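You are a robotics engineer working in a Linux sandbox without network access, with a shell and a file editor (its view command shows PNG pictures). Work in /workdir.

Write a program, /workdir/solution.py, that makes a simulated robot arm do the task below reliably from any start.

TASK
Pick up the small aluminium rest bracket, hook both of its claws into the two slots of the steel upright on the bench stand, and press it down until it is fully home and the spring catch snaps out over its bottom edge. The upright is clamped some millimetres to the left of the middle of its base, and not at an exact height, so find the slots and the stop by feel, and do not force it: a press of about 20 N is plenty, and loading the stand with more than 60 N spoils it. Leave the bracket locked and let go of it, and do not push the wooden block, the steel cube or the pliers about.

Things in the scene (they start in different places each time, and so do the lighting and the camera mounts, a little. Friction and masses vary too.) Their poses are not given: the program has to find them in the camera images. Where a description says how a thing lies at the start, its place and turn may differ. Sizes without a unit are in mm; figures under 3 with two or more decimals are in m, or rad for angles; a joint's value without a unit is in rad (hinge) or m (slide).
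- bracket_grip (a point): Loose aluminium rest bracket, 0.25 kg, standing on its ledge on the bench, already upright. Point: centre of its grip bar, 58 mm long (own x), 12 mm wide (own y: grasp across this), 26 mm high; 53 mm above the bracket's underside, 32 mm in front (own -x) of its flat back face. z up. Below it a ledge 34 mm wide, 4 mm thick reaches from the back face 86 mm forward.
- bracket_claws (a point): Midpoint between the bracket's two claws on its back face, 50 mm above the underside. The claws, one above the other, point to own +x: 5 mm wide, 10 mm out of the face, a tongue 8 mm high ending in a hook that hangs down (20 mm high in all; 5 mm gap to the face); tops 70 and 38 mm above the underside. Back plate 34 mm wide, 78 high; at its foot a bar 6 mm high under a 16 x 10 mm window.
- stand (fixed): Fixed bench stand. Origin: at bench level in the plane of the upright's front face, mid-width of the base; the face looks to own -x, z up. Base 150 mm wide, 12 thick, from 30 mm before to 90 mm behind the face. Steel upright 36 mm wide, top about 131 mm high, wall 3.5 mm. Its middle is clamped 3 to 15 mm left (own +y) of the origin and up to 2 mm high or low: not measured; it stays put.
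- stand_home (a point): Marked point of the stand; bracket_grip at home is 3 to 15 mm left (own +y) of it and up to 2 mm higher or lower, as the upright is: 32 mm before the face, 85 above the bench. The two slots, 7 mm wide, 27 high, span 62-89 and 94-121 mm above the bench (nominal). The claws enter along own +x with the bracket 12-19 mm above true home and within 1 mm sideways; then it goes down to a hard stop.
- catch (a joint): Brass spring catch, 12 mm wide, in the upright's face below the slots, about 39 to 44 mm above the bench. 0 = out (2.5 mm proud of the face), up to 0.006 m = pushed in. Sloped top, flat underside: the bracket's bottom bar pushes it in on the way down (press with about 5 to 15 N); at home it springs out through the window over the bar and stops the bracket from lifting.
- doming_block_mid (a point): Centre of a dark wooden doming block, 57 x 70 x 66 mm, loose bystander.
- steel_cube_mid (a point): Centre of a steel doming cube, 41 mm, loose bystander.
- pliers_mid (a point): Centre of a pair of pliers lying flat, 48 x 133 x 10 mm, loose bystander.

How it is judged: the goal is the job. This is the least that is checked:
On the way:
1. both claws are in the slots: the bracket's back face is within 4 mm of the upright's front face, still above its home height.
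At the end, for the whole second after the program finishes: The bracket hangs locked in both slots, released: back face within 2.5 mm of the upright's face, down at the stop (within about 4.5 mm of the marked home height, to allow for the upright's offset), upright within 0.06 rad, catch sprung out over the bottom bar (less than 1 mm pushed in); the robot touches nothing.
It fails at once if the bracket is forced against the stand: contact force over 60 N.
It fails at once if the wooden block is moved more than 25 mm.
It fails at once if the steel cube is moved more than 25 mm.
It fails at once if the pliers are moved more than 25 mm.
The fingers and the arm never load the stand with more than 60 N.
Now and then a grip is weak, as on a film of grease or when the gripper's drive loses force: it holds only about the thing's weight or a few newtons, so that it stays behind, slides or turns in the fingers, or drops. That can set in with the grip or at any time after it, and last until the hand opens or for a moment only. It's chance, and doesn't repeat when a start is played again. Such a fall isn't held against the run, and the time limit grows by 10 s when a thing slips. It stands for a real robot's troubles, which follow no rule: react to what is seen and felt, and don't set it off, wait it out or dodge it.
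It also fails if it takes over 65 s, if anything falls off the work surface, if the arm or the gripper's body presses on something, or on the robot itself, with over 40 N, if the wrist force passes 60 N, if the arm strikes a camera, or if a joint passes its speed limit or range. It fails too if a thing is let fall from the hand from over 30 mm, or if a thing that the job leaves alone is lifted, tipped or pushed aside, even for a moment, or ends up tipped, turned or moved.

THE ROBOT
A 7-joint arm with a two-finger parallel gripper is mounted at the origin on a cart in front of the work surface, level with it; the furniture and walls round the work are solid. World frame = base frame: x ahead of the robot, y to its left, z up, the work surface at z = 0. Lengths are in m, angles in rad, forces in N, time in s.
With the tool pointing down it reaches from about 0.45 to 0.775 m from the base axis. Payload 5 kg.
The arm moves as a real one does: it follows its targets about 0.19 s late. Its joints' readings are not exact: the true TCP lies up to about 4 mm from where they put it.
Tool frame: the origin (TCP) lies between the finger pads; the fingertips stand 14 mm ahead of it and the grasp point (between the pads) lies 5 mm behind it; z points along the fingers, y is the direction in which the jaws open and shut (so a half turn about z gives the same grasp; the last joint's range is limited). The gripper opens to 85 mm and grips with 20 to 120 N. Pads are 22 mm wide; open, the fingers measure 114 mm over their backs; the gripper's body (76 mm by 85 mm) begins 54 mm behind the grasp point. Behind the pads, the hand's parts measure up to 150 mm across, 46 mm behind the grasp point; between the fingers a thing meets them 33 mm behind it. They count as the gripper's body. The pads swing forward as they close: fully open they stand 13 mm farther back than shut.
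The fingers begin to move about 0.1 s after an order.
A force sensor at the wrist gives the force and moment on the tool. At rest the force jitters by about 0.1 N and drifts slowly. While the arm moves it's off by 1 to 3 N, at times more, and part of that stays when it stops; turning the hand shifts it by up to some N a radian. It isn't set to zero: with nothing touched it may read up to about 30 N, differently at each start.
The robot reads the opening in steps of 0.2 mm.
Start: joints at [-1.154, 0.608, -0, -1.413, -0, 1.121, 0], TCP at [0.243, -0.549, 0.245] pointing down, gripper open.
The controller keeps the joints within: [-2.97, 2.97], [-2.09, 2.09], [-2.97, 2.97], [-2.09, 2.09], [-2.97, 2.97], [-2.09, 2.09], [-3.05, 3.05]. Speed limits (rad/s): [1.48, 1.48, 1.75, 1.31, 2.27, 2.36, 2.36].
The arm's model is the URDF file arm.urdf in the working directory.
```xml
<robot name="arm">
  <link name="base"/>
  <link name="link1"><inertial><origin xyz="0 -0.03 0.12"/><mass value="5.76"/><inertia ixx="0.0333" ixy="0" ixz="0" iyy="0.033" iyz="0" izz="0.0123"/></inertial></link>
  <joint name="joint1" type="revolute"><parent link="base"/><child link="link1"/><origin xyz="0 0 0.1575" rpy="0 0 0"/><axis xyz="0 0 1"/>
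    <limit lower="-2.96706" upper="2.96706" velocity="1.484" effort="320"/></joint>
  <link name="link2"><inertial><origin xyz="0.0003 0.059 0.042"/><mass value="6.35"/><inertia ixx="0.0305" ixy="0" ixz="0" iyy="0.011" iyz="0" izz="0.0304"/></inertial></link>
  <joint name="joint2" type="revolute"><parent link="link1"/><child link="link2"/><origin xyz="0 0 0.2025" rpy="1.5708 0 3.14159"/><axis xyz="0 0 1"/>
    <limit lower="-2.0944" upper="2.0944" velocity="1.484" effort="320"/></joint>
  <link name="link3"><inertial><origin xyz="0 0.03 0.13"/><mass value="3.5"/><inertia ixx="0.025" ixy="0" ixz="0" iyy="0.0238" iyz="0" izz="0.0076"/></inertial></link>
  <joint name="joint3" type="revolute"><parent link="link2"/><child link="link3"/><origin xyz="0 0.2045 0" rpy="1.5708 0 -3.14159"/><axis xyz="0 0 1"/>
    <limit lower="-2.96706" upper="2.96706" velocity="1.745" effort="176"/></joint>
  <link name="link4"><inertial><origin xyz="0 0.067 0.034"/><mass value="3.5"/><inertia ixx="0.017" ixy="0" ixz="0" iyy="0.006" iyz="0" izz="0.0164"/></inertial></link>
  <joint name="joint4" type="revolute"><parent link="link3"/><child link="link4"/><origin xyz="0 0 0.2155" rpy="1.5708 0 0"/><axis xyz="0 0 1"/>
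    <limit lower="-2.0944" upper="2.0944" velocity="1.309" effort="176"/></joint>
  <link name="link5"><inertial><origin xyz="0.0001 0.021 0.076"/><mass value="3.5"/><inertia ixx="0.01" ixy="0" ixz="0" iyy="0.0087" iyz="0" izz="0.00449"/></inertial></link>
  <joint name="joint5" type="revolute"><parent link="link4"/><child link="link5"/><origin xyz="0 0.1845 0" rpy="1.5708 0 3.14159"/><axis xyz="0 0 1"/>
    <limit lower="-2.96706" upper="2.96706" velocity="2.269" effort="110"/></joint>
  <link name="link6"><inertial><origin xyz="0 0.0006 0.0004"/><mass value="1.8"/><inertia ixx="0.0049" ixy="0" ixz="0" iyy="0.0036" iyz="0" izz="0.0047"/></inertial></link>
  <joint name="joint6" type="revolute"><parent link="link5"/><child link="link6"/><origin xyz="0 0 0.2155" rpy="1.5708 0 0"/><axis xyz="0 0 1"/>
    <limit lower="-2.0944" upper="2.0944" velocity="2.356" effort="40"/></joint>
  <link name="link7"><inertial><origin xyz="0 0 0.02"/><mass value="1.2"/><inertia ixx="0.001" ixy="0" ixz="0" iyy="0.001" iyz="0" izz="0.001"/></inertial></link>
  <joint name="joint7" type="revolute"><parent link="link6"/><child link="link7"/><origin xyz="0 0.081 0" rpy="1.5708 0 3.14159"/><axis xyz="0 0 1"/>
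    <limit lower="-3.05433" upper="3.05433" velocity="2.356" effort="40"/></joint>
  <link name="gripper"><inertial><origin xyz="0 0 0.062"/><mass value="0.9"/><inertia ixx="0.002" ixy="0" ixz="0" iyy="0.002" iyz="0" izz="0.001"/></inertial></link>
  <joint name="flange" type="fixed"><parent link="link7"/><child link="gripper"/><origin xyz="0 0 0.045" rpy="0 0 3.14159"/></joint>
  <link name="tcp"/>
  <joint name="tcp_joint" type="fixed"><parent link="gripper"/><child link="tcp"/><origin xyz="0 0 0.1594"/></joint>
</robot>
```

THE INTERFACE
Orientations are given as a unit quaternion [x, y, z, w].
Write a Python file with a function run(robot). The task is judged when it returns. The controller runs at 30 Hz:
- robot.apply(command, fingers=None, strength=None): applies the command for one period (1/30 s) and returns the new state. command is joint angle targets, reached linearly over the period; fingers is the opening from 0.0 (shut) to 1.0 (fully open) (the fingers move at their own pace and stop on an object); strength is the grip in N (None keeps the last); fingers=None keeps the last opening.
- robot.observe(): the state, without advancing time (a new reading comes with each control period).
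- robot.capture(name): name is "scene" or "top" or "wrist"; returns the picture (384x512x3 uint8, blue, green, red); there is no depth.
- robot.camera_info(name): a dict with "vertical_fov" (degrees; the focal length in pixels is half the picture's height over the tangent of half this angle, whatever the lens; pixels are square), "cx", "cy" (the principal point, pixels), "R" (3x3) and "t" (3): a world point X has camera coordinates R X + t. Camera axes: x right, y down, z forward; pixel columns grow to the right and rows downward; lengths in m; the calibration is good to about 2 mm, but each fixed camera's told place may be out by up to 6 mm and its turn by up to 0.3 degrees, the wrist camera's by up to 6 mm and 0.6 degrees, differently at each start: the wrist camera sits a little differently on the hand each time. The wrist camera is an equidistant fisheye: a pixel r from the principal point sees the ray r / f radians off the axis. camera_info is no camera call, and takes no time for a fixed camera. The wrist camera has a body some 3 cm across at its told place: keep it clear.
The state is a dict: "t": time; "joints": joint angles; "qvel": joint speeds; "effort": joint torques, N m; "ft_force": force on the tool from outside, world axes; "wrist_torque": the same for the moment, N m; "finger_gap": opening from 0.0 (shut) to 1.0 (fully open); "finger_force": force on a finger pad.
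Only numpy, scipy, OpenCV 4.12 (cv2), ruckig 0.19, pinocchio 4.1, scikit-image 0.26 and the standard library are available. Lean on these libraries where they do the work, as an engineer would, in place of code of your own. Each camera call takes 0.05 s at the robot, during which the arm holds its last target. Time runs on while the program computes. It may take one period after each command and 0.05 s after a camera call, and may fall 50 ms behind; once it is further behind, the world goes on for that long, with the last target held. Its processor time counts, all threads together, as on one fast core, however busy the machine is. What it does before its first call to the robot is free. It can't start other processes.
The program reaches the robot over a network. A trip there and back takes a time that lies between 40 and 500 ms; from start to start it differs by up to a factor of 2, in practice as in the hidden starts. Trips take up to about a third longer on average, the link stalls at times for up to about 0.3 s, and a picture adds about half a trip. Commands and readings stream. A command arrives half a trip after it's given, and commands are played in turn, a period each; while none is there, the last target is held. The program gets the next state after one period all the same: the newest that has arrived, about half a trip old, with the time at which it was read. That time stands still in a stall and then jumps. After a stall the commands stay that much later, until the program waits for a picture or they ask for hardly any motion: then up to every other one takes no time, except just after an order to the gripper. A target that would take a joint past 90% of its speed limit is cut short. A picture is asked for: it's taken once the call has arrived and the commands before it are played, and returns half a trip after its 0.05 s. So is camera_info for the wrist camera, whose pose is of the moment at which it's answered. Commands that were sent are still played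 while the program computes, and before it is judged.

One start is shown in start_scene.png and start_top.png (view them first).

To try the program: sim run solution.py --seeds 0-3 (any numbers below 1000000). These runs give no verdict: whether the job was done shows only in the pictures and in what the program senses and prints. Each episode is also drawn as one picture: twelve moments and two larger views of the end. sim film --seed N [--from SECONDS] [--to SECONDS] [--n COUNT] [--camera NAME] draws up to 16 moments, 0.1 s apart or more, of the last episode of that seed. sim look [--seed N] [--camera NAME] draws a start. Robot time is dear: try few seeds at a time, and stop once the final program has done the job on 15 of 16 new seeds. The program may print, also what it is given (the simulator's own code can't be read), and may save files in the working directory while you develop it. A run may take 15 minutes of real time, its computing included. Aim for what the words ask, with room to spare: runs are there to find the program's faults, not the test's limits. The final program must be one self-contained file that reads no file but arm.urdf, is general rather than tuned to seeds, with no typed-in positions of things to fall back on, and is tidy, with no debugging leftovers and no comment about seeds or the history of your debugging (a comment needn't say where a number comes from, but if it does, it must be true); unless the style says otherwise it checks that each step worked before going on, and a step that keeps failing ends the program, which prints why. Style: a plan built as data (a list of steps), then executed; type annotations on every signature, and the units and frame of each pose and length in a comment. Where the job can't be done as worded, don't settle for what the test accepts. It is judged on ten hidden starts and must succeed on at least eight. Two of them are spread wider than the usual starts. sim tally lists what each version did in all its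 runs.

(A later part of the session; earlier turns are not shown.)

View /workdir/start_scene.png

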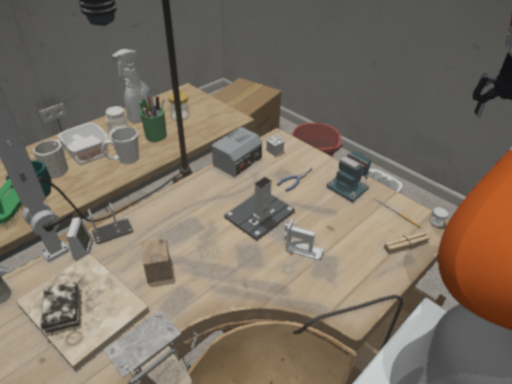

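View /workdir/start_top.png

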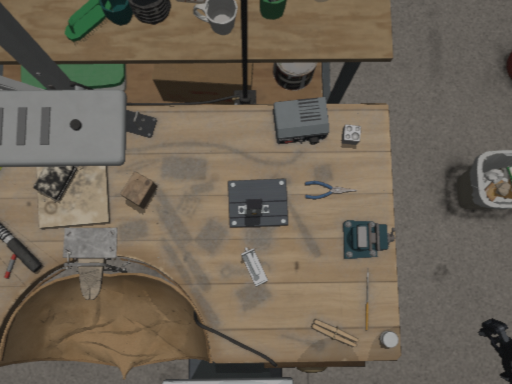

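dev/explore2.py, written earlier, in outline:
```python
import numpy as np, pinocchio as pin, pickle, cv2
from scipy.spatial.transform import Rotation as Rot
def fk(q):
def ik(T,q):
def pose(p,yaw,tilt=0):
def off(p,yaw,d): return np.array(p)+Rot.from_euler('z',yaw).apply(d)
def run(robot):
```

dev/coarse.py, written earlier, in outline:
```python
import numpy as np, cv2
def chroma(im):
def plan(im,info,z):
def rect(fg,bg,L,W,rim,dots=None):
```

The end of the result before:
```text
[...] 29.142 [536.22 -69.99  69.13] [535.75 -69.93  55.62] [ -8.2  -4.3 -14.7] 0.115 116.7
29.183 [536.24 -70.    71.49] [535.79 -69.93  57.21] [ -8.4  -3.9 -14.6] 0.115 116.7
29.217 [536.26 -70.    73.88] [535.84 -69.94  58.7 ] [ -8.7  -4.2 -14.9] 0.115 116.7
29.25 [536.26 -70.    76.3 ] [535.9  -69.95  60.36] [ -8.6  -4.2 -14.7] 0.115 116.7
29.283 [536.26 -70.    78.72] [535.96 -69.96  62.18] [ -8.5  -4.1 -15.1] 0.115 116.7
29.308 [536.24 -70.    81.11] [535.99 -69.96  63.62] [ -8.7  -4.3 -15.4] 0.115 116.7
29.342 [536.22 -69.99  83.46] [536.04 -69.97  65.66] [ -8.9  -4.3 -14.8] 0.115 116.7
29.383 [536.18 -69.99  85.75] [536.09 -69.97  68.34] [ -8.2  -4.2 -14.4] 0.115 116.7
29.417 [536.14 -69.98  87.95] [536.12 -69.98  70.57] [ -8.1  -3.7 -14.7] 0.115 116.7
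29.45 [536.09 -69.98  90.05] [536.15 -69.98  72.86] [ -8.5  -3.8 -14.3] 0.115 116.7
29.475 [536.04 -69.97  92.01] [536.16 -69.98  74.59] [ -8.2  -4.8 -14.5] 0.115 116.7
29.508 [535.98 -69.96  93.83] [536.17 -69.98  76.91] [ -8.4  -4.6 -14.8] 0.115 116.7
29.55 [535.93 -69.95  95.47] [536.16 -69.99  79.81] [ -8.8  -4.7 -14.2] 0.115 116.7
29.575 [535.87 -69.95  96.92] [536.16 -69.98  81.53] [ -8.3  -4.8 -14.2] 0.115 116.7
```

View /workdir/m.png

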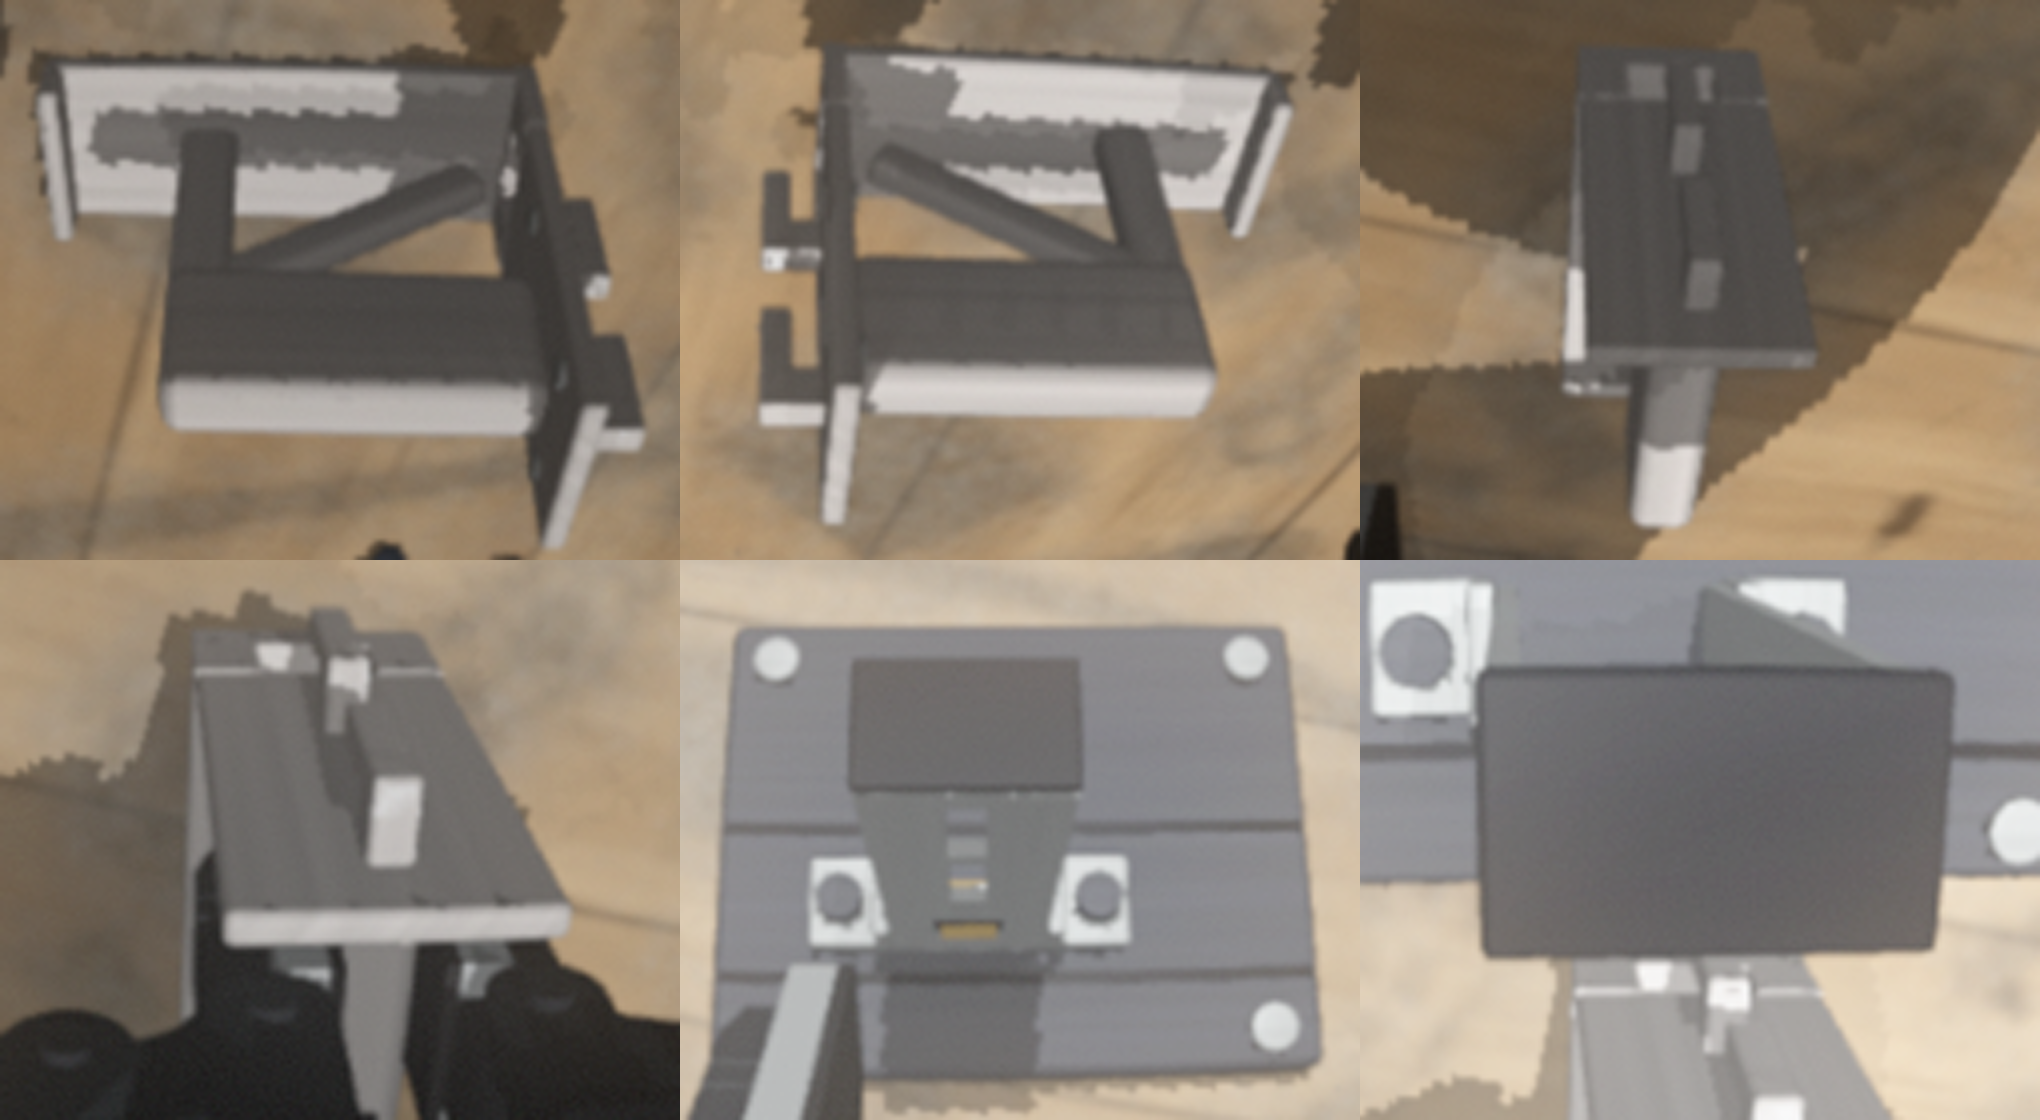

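```bash
cd /workdir; cat > dev/vis.py <<'EOF'
import numpy as np, cv2, itertools
from scipy.spatial.transform import Rotation as Rot
from scipy.optimize import least_squares
from scipy.ndimage import map_coordinates
def box(x,y,z): return 1e-3*np.array(list(itertools.product(x,y,z)),float)
def rigid(v):
    T=np.eye(4); T[:3,:3]=Rot.from_rotvec(v[3:]).as_matrix(); T[:3,3]=v[:3]; return T
def ap(T,P): return P@T[:3,:3].T+T[:3,3]
class View:
    def __init__(s,im,info):
        s.im=im; s.f=192/np.tan(np.radians(info['vertical_fov'])/2); s.c=np.array([info['cx'],info['cy']])
        s.C=np.eye(4); s.C[:3,:3]=info['R']; s.C[:3,3]=info['t']
        f=im.astype(np.float32)+2; s.ch=np.log(f[...,2]/f[...,0]); s.g=f.mean(2); s.fl=f
    def px(s,P):
        r=np.hypot(P[:,0],P[:,1])+1e-12
        return s.c+P[:,:2]*(s.f*np.arctan2(r,P[:,2])/r)[:,None]
    def neutral(s,c0=0.0):
        u=s.fl[...,2]*np.exp(-c0)-s.fl[...,0]
        return -np.abs(cv2.GaussianBlur(u,(0,0),.7))/(cv2.GaussianBlur(s.g,(0,0),3)+10)
def outline(parts,T,view,n=None,step=.002,cover=()):
    flat=[(lambda c:c[:,:2]/c[:,2:])(ap(T,p)) for p in list(parts)+list(cover)]
    hulls=[cv2.convexHull(f.astype(np.float32),returnPoints=False).ravel() for f in flat]
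    out=[]
    for k,(p,h) in enumerate(zip(parts,hulls)):
        for e,(i,j) in enumerate(zip(h,np.roll(h,-1))):
            m=n[(k,e)] if n else int(np.linalg.norm(p[j]-p[i])/step)
            for u in (np.arange(m)+.5)/max(m,1): out.append((k,i,j,u))
    idx=np.array(out); 
    A=np.array([parts[int(k)][int(i)] for k,i,j,u in out]); B=np.array([parts[int(k)][int(j)] for k,i,j,u in out])
    P=A+(B-A)*idx[:,3:]
    c=ap(T,P); c2=ap(T,P+1e-3*(B-A))
    t=c2[:,:2]/c2[:,2:]-c[:,:2]/c[:,2:]; t/=np.linalg.norm(t,axis=1)[:,None]
    q=c[:,:2]/c[:,2:]+np.c_[t[:,1],-t[:,0]]*2.5/view.f
    keep=np.ones(len(P),bool)
    for f,h in zip(flat,hulls):
        a=f[h]; d=np.roll(a,-1,0)-a; r=q[:,None]-a
        keep&=~((d[:,0]*r[...,1]-d[:,1]*r[...,0])>0).all(1)
    uv=view.px(c); t=view.px(c2)-uv; t/=np.linalg.norm(t,axis=1)[:,None]
    keep&=(uv>4).all(1)&(uv<[507,379]).all(1)
    return idx[keep],uv[keep],np.c_[t[:,1],-t[:,0]][keep]
def pts(parts,idx):
    V=np.array(parts); k,i,j=idx[:,:3].T.astype(int); return V[k,i]+(V[k,j]-V[k,i])*idx[:,3:]
def search(cue,uv,n,R,thr):
    s=np.arange(-R-1,R+1.01,.5); q=uv[:,None]+s[None,:,None]*n[:,None]
    pr=map_coordinates(cue,[q[...,1],q[...,0]],order=1,mode='nearest')
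    g=pr[:,:-4]-pr[:,4:]; s=s[2:-2]
    k=np.clip((g*np.exp(-.5*(s/R)**2)).argmax(1),1,len(s)-2); r=np.arange(len(uv))
    a,b,c=g[r,k-1],g[r,k],g[r,k+1]
    d=s[k]+.5*np.clip(.5*(a-c)/np.minimum(a-2*b+c,-1e-9),-1,1)
    return uv+d[:,None]*n,b>thr
def draw(view,sets,k=3):
    im=cv2.resize(view.im,None,fx=k,fy=k,interpolation=cv2.INTER_CUBIC)
    for uv,col in sets:
        for p in uv: cv2.circle(im,tuple(int(round(x)) for x in (p+.5)*k-.5),1,col,-1)
    return im
EOF
cat > dev/cal.py <<'EOF'
import sys,pickle; sys.path.insert(0,'dev')
from vis import *; from explore2 import fk
o,v,l=pickle.load(open('dev/ex1.pkl','rb'))
V=[View(x[0],x[1]) for x in v]
def bracket(d):
    lip,lipt,pt,p0,p1,bw,bt,b0=d
    strut=1e-3*np.array([(x,y,z) for x,z in ((-53,38),(-49,44),(-10,6),(-6,12)) for y in (-3,3)])
    return [box((-pt,0),(-17,17),(0,78)),box((-86,0),(-17,17),(0,4)),box((-86,-86+lipt),(-17,17),(0,lip)),box((b0,-3),(-bw,bw),(40,bt)),box((p0,p1),(-4,4),(4,40)),strut,
      box((5,10),(-2.5,2.5),(50,70)),box((0,10),(-2.5,2.5),(62,70)),box((5,10),(-2.5,2.5),(18,38)),box((0,10),(-2.5,2.5),(30,38))]
def cap(d): return [box((d[0],d[1]),(d[2]-d[3],d[2]+d[3]),(d[4]-d[5],d[4]))]
base=[box((-30,90),(-75,75),(0,12))]
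def fingers(d):
    w,y0,y1,z=d
    return [box((-w,w),(y0,y1),(z-18,z)),box((-w,w),(-y0,-y1),(z-18,z))]
I=V[0].C@fk(v[0][2]['joints'])  # cam_from_tool
x=np.r_[np.zeros(6), .567,-.0615,0,0,0,.262, .651,.052,0,0,0,.175, 10,3,4,-60,-50,6,66,-61, -.5,22.5,9,18.5,131,2, 11,42.5,49,1, np.zeros(14*3)]
sig=np.r_[[.005]*3,[.006]*3, .02,.02,.003,.003,.003,.2, .02,.02,.003,.003,.003,.2, [3]*8, 3,3,8,3,2,1, 2,2,2,2, [.0006]*42]
x0=x.copy()
def model(x,kind,i):
    Mt=rigid(x[:6]); Cw=Mt@V[i].C@rigid(np.r_[x[36+3*i:39+3*i],0,0,0])
    if kind=='b': return bracket(x[18:26]),Cw@rigid(x[6:12]),()
    if kind=='s': return base,Cw@rigid(x[12:18]),cap(x[26:32])+[box((0,22),(-9,27),(0,131))]
    if kind=='c': return cap(x[26:32]),Cw@rigid(x[12:18]),()
    if kind=='f': return fingers(x[32:36]),Mt@I,[box((-14,14),(s*46,s*62),(-60,-12)) for s in (1,-1)]+[box((-11,11),(s*42.5,s*49),(-38,-17)) for s in (1,-1)]
obs=[('b',i) for i in (0,1,2,3,6,7,8)]+[('s',i) for i in (2,4,5,7,8,12,13)]
for it,R in enumerate([16,12,8,6,4,10,6,4,3,2,2]):
    if it==5: obs+=[('c',i) for i in (4,5,7,8,12,13)]+[('f',i) for i in (0,3,6,7)]
    ms=[]
    for kind,i in obs:
        parts,T,cov=model(x,kind,i); idx,uv,n=outline(parts,T,V[i],cover=cov,step=.004 if kind=='s' else .002 if kind=='b' else .001)
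        if kind in 'cf': cue=-np.log(V[i].g) if kind=='c' else -cv2.GaussianBlur(V[i].fl[...,2]-V[i].fl[...,0],(0,0),.7)/100
        elif kind=='s': cue=-cv2.GaussianBlur(V[i].fl[...,2]-V[i].fl[...,0],(0,0),.7)/100
        else: cue=V[i].neutral(0.02)
        if kind=='c': cue=-V[i].g/(cv2.GaussianBlur(V[i].g,(0,0),4))
        e,ok=search(cue,uv,n,R,.05); ms.append((kind,i,idx[ok],e[ok],n[ok],uv))
    def res(z):
        x=x0+z*sig; r=[z*.5]
        for kind,i,idx,e,n,_ in ms:
            parts,T,_=model(x,kind,i); r.append(((V[i].px(ap(T,pts(parts,idx)))-e)*n).sum(1))
        return np.concatenate(r)
    s=least_squares(res,(x-x0)/sig,loss='cauchy',f_scale=max(.5,R/4),max_nfev=12); x=x0+s.x*sig
    print(R,np.median(np.abs(s.fun)))
np.set_printoptions(precision=4,suppress=True,linewidth=150)
for a,b in ((0,6),(6,12),(12,18),(18,26),(26,32),(32,36)): print(x[a:b])
print(x[36:].reshape(-1,3).T*1e3)
ims=[draw(V[i],[(m[5],(0,255,0)) for m in ms if m[1]==i],2) for i in (0,1,2,5,7,13)]
cv2.imwrite('m.png',np.vstack([np.hstack(ims[i:i+2]) for i in (0,2,4)]))
for i,p in ((0,(290,200)),(0,(275,185)),(11,(300,240)),(11,(305,268)),(13,(300,60)),(13,(300,170)),(13,(100,50)),(13,(100,360)),(0,(150,200))): print(i,p,V[i].im[p[1],p[0]],V[i].ch[p[1]-1:p[1]+2,p[0]-1:p[0]+2].mean())
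EOF
time python3 dev/cal.py
```

View /workdir/m.png

```text
16 0.5038571944344272
12 0.23026034368836157
8 0.2287570463564565
6 0.22808081768892854
4 0.22510999348241043
10 0.23818230522518707
6 0.23476170689083853
4 0.22260717565300464
3 0.21910537250882217
2 0.2103984750095918
2 0.21210018728503238
[0.0032 0.0035 0.0003 0.0055 0.002  0.001 ]
[ 0.5503 -0.0618 -0.0022  0.0031  0.0022  0.2327]
[ 0.6382  0.058  -0.0034  0.0005  0.007   0.19  ]
[ 12.1309   3.1953   3.661  -61.59   -33.6564   5.4554  65.2888 -61.3419]
[ -0.7567  22.6584  11.0766  18.7578 133.7641   0.7862]
[ 9.9304 43.1076 50.4659 -0.236 ]
[[ 1.8279 -0.3706  1.3209  2.2811  2.5512 -0.136   0.7381 -0.4378 -2.0552  0.     -0.      0.      0.0955 -0.3086]
 [ 1.4443  0.79    0.3079  1.1015 -0.0465  0.2867 -0.0992 -0.4665 -0.9034 -0.      0.     -0.     -1.0207 -1.0872]
 [ 1.5476 -0.0148  0.2395  1.174   0.5383 -0.4328  0.1964 -1.3905 -2.1407  0.      0.     -0.     -0.4352 -0.8217]]
0 (290, 200) [173 176 182] 0.048462503
0 (275, 185) [ 99 102 106] 0.065053545
11 (300, 240) [74 76 79] 0.061401173
11 (305, 268) [141 143 146] 0.04103352
13 (300, 60) [94 87 85] -0.0991203
13 (300, 170) [38 36 38] -0.010842259
13 (100, 50) [146 184 213] 0.37053406
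13 (100, 360) [138 147 154] 0.11475354
0 (150, 200) [ 85 107 124] 0.37480605

real	0m11.560s
user	0m35.959s
sys	0m0.176s
```

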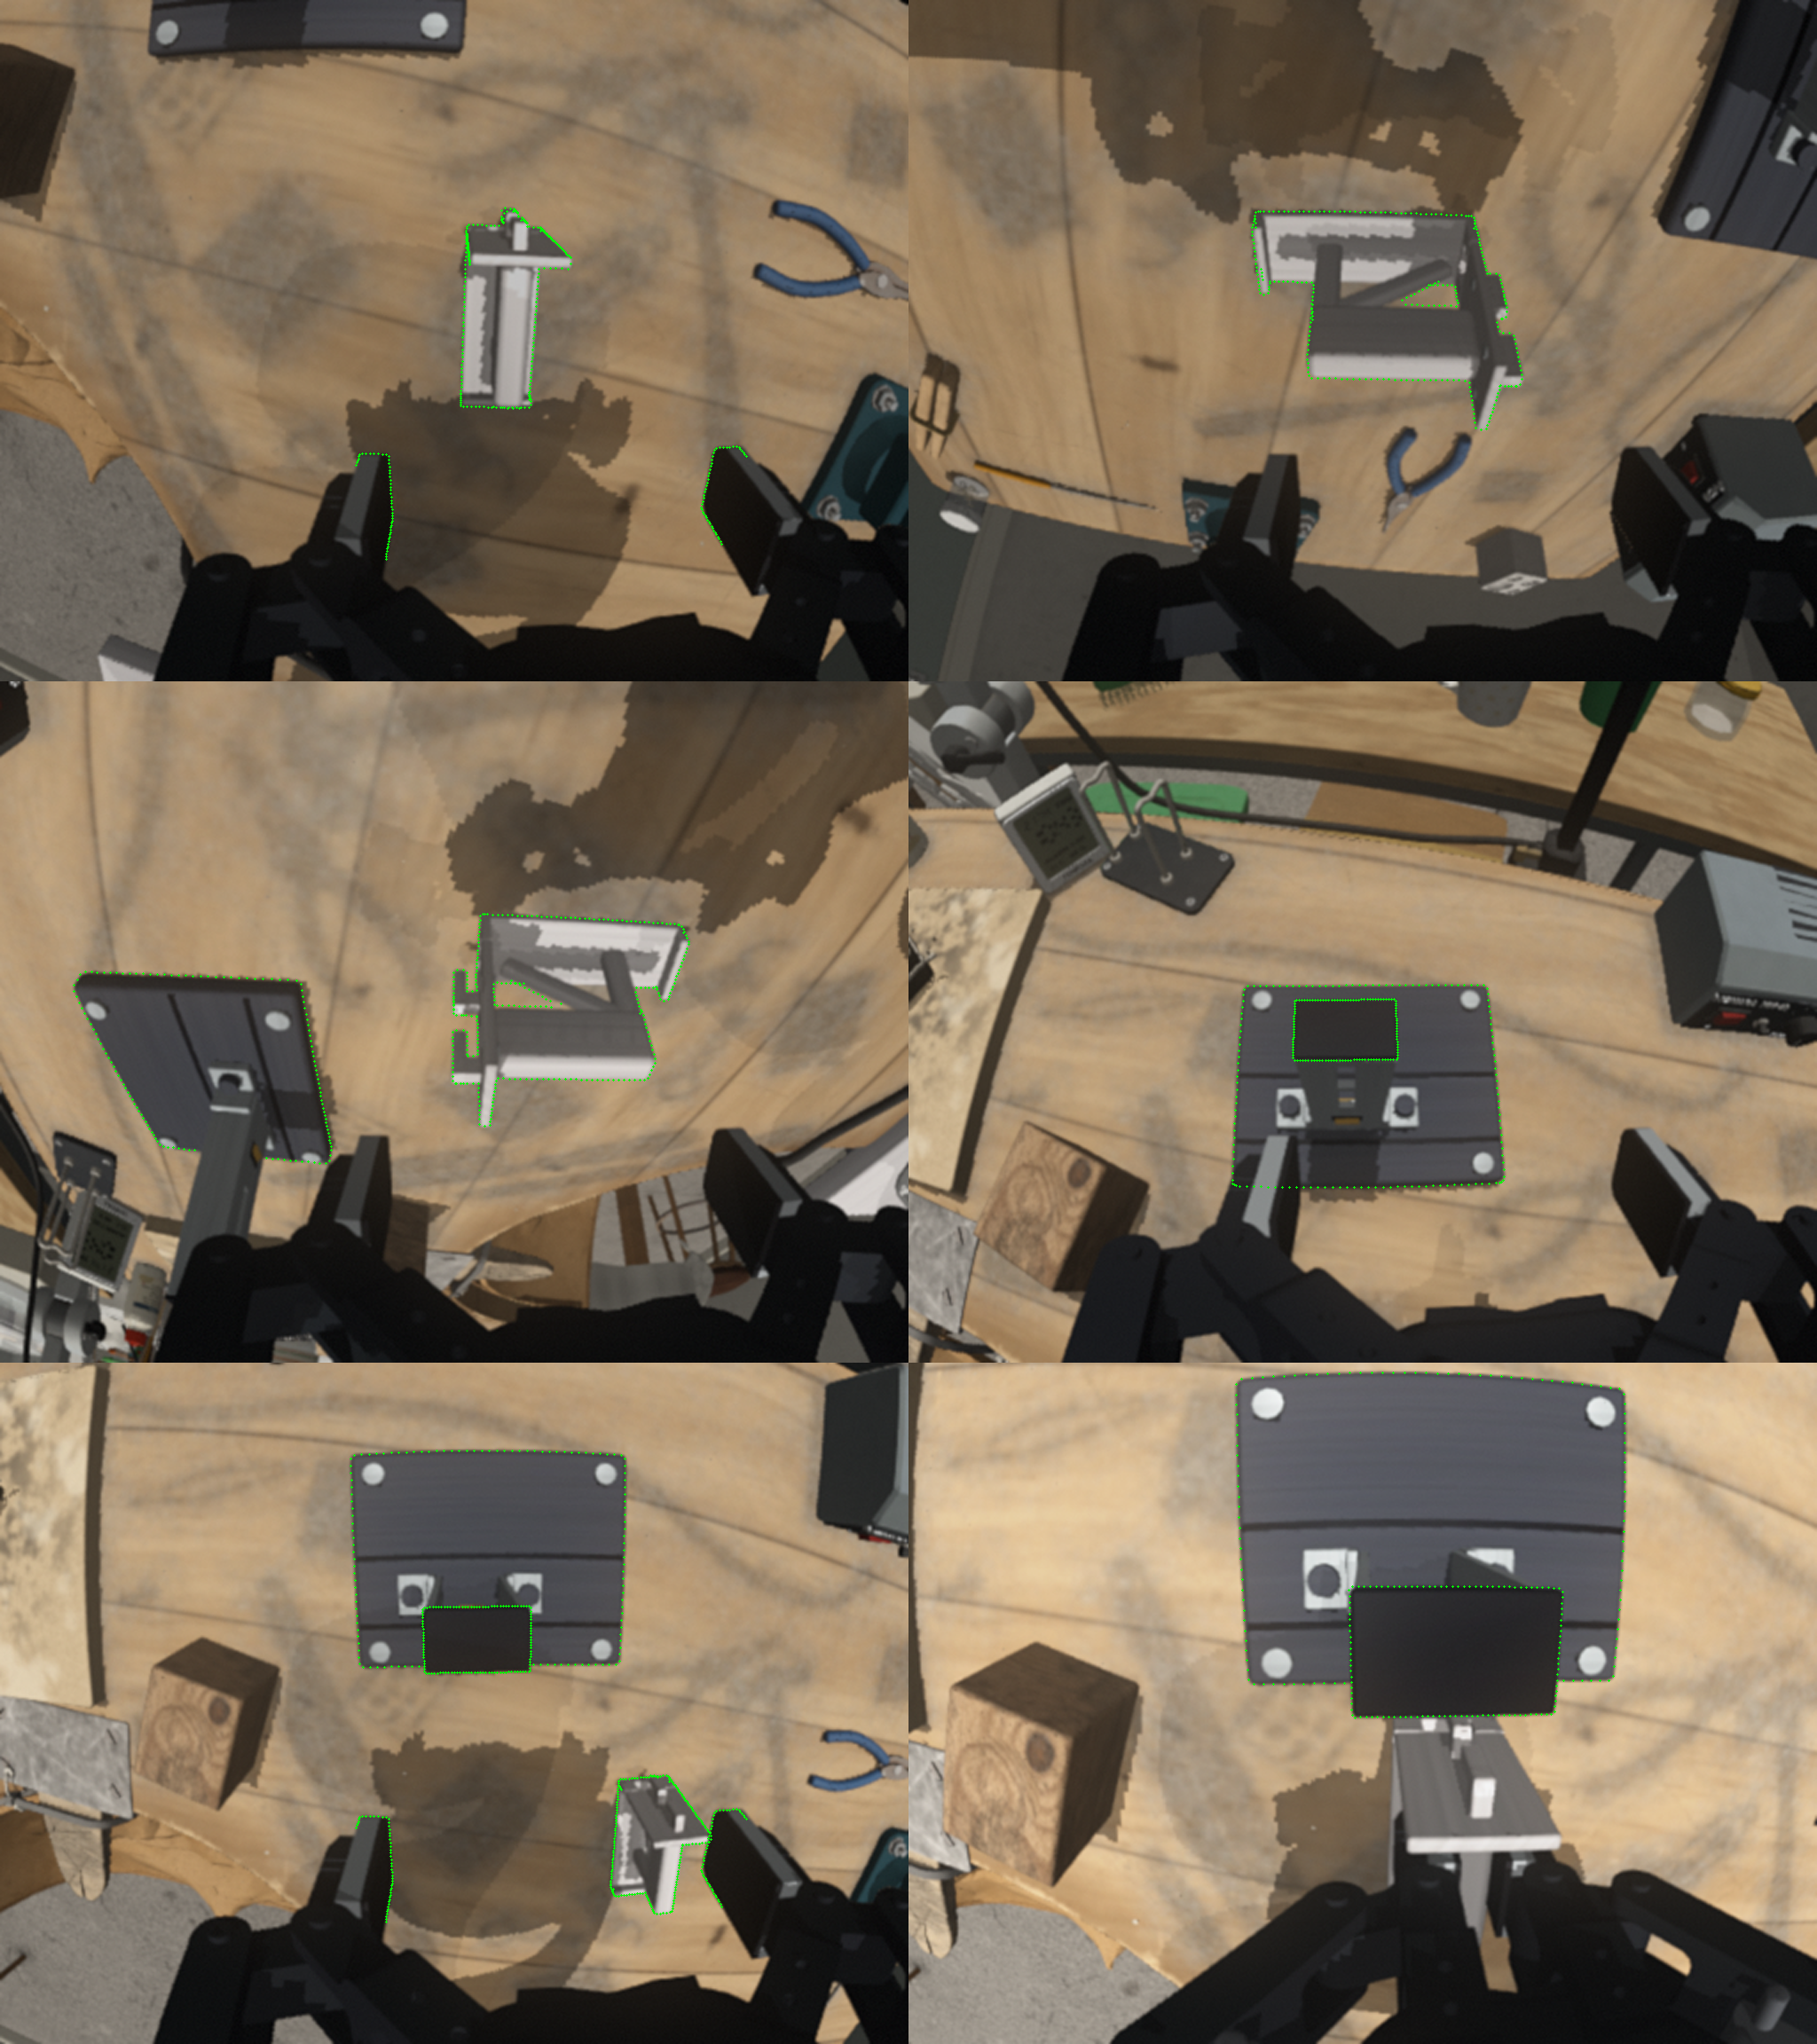

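```bash
cd /workdir; cat > dev/t3.py <<'EOF'
import sys,pickle; sys.path.insert(0,'dev')
from coarse import *
o,v,l=pickle.load(open('dev/ex0.pkl','rb')); info=o['top'][1]
def find2(im):
    c=chroma(cv2.GaussianBlur(im,(0,0),.5)); g=im.astype(np.float32).mean(2)
    pc=plan(c,info,0.015); pg=plan(g,info,.015)
    w=np.median(pc[40:150,60:240]); gw=np.median(pg[40:150,60:240])
    r=pc-w
    bump=lambda m,h: np.clip((h-np.abs(r-m))/0.06,0,1).astype(np.float32)
    wood=np.clip((r+.22)/.08,0,1).astype(np.float32)
    S=rect(bump(-.44,.15),1-wood,.12,.15,.012)
    B=rect(bump(-.31,.12),1-wood,.092,.036,.015)
    at=lambda a,p: np.median(a[int((p[1]-X0)/RES)-3:int((p[1]-X0)/RES)+4,int((p[2]-Y0)/RES)-2:int((p[2]-Y0)/RES)+3])
    return S,B,w,at(r,B),at(r,(0,S[1]+.03,S[2]-.03)),at(pg,B)/gw
for s in range(40):
    S,B,*x=find2(cv2.imread(f'dev/top/{s}.png')); print(s,np.round(S,2),np.round(B,2),np.round(x,2))
EOF
python3 dev/t3.py
```

```text
0 [ 0.75  0.73  0.09 -0.35  0.43] [ 0.82  0.58 -0.1   0.17  0.54] [ 0.32 -0.28 -0.35  1.56]
1 [0.87 0.71 0.17 0.35 0.51] [ 0.85  0.61 -0.09 -0.61  0.51] [ 0.38 -0.32 -0.42  1.33]
2 [ 0.8   0.7   0.08 -0.26  0.42] [ 0.83  0.45 -0.12  0.09  0.51] [ 0.34 -0.32 -0.41  1.42]
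3 [0.73 0.71 0.05 0.09 0.41] [ 0.87  0.55 -0.1  -0.17  0.52] [ 0.31 -0.31 -0.36  1.41]
4 [ 0.84  0.6   0.03 -0.26  0.69] [ 0.87  0.45 -0.04  0.17  0.53] [ 0.32 -0.33 -0.36  1.31]
5 [ 0.82  0.75  0.02 -0.09  0.67] [ 0.65  0.55 -0.09  0.44  0.62] [ 0.37 -0.36 -0.38  1.  ]
6 [ 0.27  0.83 -0.18  0.09  0.25] [ 0.82  0.52 -0.07  0.79  0.53] [ 0.3  -0.28 -0.31  1.26]
7 [ 0.8   0.69  0.09 -0.17  0.58] [0.85 0.44 0.04 0.35 0.52] [ 0.32 -0.32 -0.38  1.38]
8 [ 0.86  0.63 -0.02  0.26  0.68] [ 0.64  0.43  0.27 -1.57  0.63] [ 0.4  -0.32 -0.38  0.81]
9 [0.84 0.68 0.06 0.17 0.57] [ 0.85  0.53 -0.07  0.26  0.52] [ 0.33 -0.31 -0.39  1.35]
10 [ 0.36  0.66  0.04 -0.17  0.28] [ 0.83  0.43 -0.06  0.44  0.54] [ 0.33 -0.31 -0.33  1.48]
11 [ 0.8   0.55 -0.03 -0.35  0.39] [ 0.82  0.51 -0.23 -0.17  0.54] [ 0.31 -0.29 -0.37  1.37]
12 [ 0.78  0.72  0.11 -0.26  0.6 ] [ 0.84  0.55 -0.18  0.17  0.56] [ 0.31 -0.33 -0.38  1.09]
13 [ 0.51  0.71  0.07 -0.17  0.27] [ 0.88  0.51 -0.08  0.52  0.52] [ 0.31 -0.31 -0.34  1.57]
14 [0.78 0.58 0.09 0.26 0.42] [ 0.86  0.55 -0.18 -0.26  0.55] [ 0.33 -0.34 -0.35  1.28]
15 [ 0.45  0.83 -0.19  0.17  0.27] [ 0.8   0.41 -0.12  0.26  0.54] [ 0.33 -0.29 -0.35  1.24]
16 [ 0.8   0.71  0.08 -0.09  0.58] [ 0.84  0.55 -0.12  0.35  0.52] [ 0.33 -0.32 -0.36  0.94]
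17 [ 0.51  0.84 -0.18  0.09  0.49] [ 0.86  0.45 -0.16 -0.7   0.51] [ 0.39 -0.33 -0.43  1.41]
18 [ 0.83  0.63  0.04 -0.26  0.4 ] [ 0.87  0.47 -0.1  -0.35  0.55] [ 0.33 -0.32 -0.37  1.5 ]
19 [ 0.56  0.8  -0.16  0.09  0.36] [ 0.87  0.46 -0.02  0.61  0.55] [ 0.32 -0.33 -0.35  1.51]
20 [0.43 0.59 0.04 0.09 0.23] [ 0.79  0.47 -0.01  0.17  0.54] [ 0.3  -0.27 -0.32  0.87]
21 [ 0.4   0.78 -0.16  0.17  0.24] [ 0.78  0.46 -0.16 -0.09  0.59] [ 0.3  -0.27 -0.33  1.31]
22 [0.87 0.53 0.09 0.09 0.69] [ 0.84  0.47 -0.07  0.    0.53] [ 0.35 -0.37 -0.4   1.31]
23 [ 0.84  0.68 -0.02 -0.26  0.4 ] [ 0.86  0.48 -0.06  0.26  0.54] [ 0.36 -0.31 -0.38  1.41]
24 [0.77 0.58 0.08 0.   0.57] [ 0.84  0.44 -0.09  0.35  0.52] [ 0.32 -0.31 -0.35  1.25]
25 [ 0.28  0.53 -0.31 -1.48  0.25] [ 0.78  0.47 -0.14 -0.35  0.54] [ 0.32 -0.28  0.03  1.28]
26 [0.59 0.69 0.04 0.17 0.29] [ 0.81  0.45 -0.16 -0.61  0.59] [ 0.28 -0.28 -0.34  1.48]
27 [ 0.84  0.6   0.11 -0.17  0.56] [ 0.79  0.45 -0.14  0.44  0.51] [ 0.33 -0.33 -0.37  1.05]
28 [ 0.67  0.65  0.09 -0.26  0.32] [0.82 0.44 0.04 0.7  0.53] [ 0.28 -0.27 -0.35  1.44]
29 [ 0.83  0.52  0.08 -0.17  0.49] [ 0.85  0.55 -0.19 -0.35  0.55] [ 0.35 -0.29 -0.36  1.42]
30 [ 0.42  0.82 -0.19  0.    0.22] [ 0.86  0.56 -0.06  0.17  0.52] [ 0.3  -0.32 -0.34  1.39]
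31 [0.8  0.73 0.07 0.   0.58] [ 0.85  0.44 -0.13 -0.17  0.51] [ 0.33 -0.34 -0.4   1.26]
32 [ 0.76  0.68  0.05 -0.09  0.37] [ 0.76  0.4  -0.13 -0.26  0.55] [ 0.27 -0.29 -0.38  1.07]
33 [ 0.72  0.71  0.09 -0.17  0.36] [ 0.75  0.39 -0.19  0.    0.56] [ 0.27 -0.25 -0.37  1.32]
34 [ 0.5   0.84 -0.17  0.09  0.36] [ 0.88  0.58 -0.07  0.26  0.53] [ 0.37 -0.36 -0.39  1.39]
35 [ 0.47  0.8  -0.17  0.09  0.35] [ 0.84  0.52 -0.12  0.09  0.56] [ 0.33 -0.35 -0.35  1.47]
36 [ 0.65  0.72  0.08 -0.09  0.58] [0.83 0.54 0.02 0.09 0.54] [ 0.36 -0.36 -0.35  1.28]
37 [ 0.83  0.64 -0.07  0.09  0.62] [ 0.8   0.38 -0.18 -0.44  0.55] [ 0.32 -0.31 -0.38  1.34]
38 [ 0.55  0.8  -0.18  0.09  0.52] [ 0.86  0.47 -0.08  0.    0.6 ] [ 0.32 -0.31 -0.35  1.33]
39 [ 0.83  0.65  0.04 -0.09  0.58] [ 0.86  0.52 -0.16  0.    0.54] [ 0.32 -0.34 -0.36  1.36]
```

View /workdir/pics/film_2_9.png

```bash
cd /workdir; python3 -c "
import pickle,cv2,numpy as np
a=[]
for f in ('ex0','ex1'):
    o,v,l=pickle.load(open(f'dev/{f}.pkl','rb'))
    for n in ('top','scene'):
        i=o[n][1]; print(n,-i['R'].T@i['t'],i['R'][2]); a.append(cv2.resize(o[n][0],None,fx=2,fy=2,interpolation=cv2.INTER_CUBIC))
cv2.imwrite('m.png',np.vstack([np.hstack(a[:2]),np.hstack(a[2:])]))
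"; sim look --seed 1 --camera x
```

View /workdir/m.png

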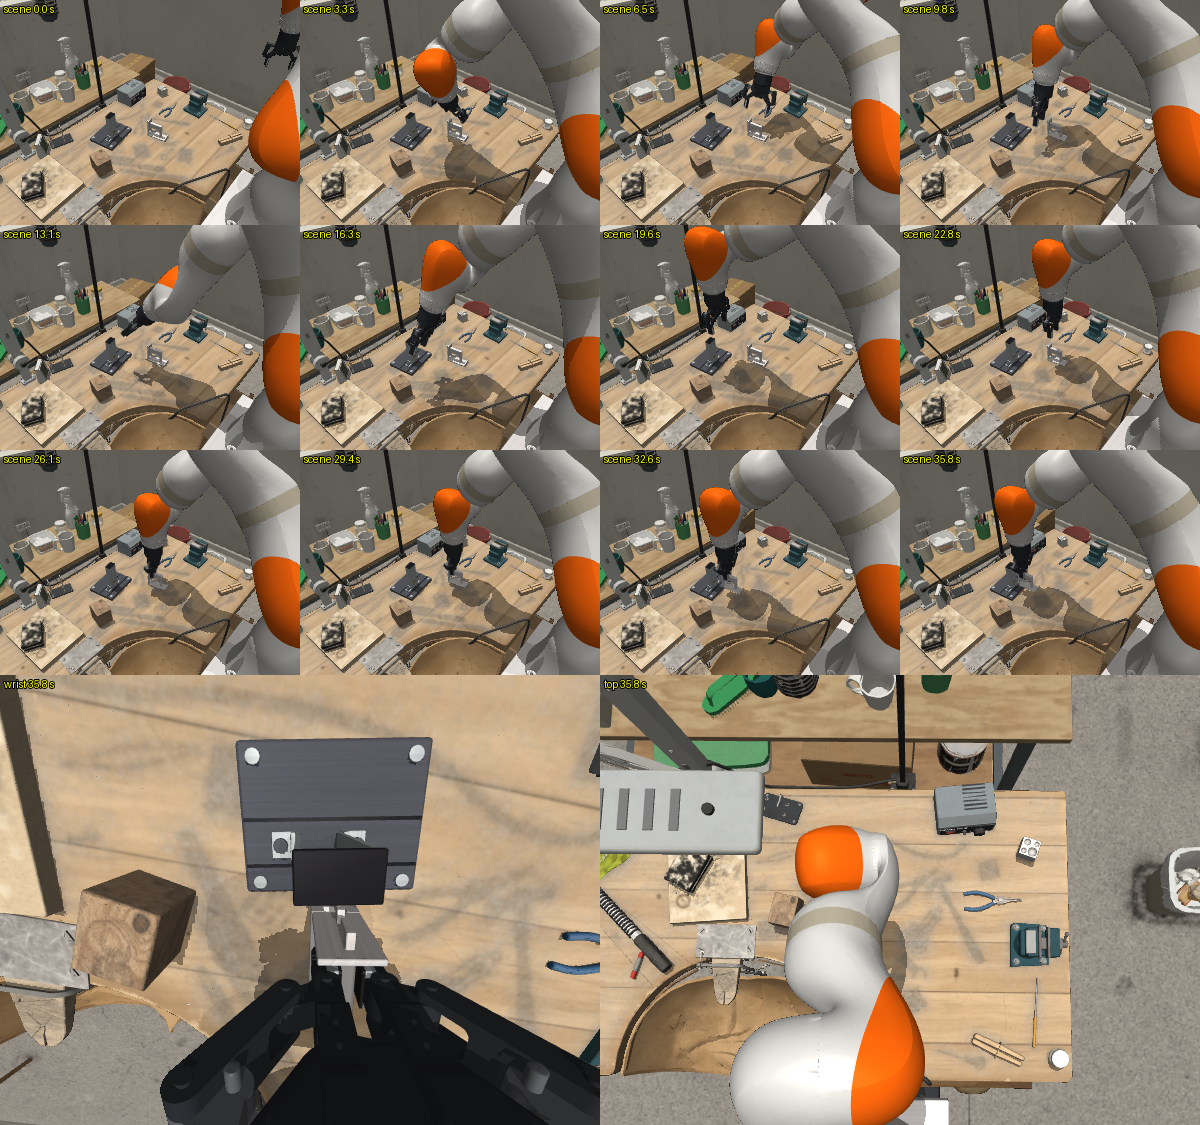

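```text
top [ 0.43008544 -0.04678305  1.38248309] [ 0.12461509 -0.00159244 -0.99220388]
scene [0.01443943 0.48782121 0.76479593] [ 0.52144506 -0.54198196 -0.65905281]
top [ 0.40407224 -0.06387234  1.4018514 ] [ 0.13557085  0.01345158 -0.99067633]
scene [0.01097678 0.51999729 0.7653693 ] [ 0.52359026 -0.56981394 -0.63337612]
refused: cameras: scene, top, wrist
```

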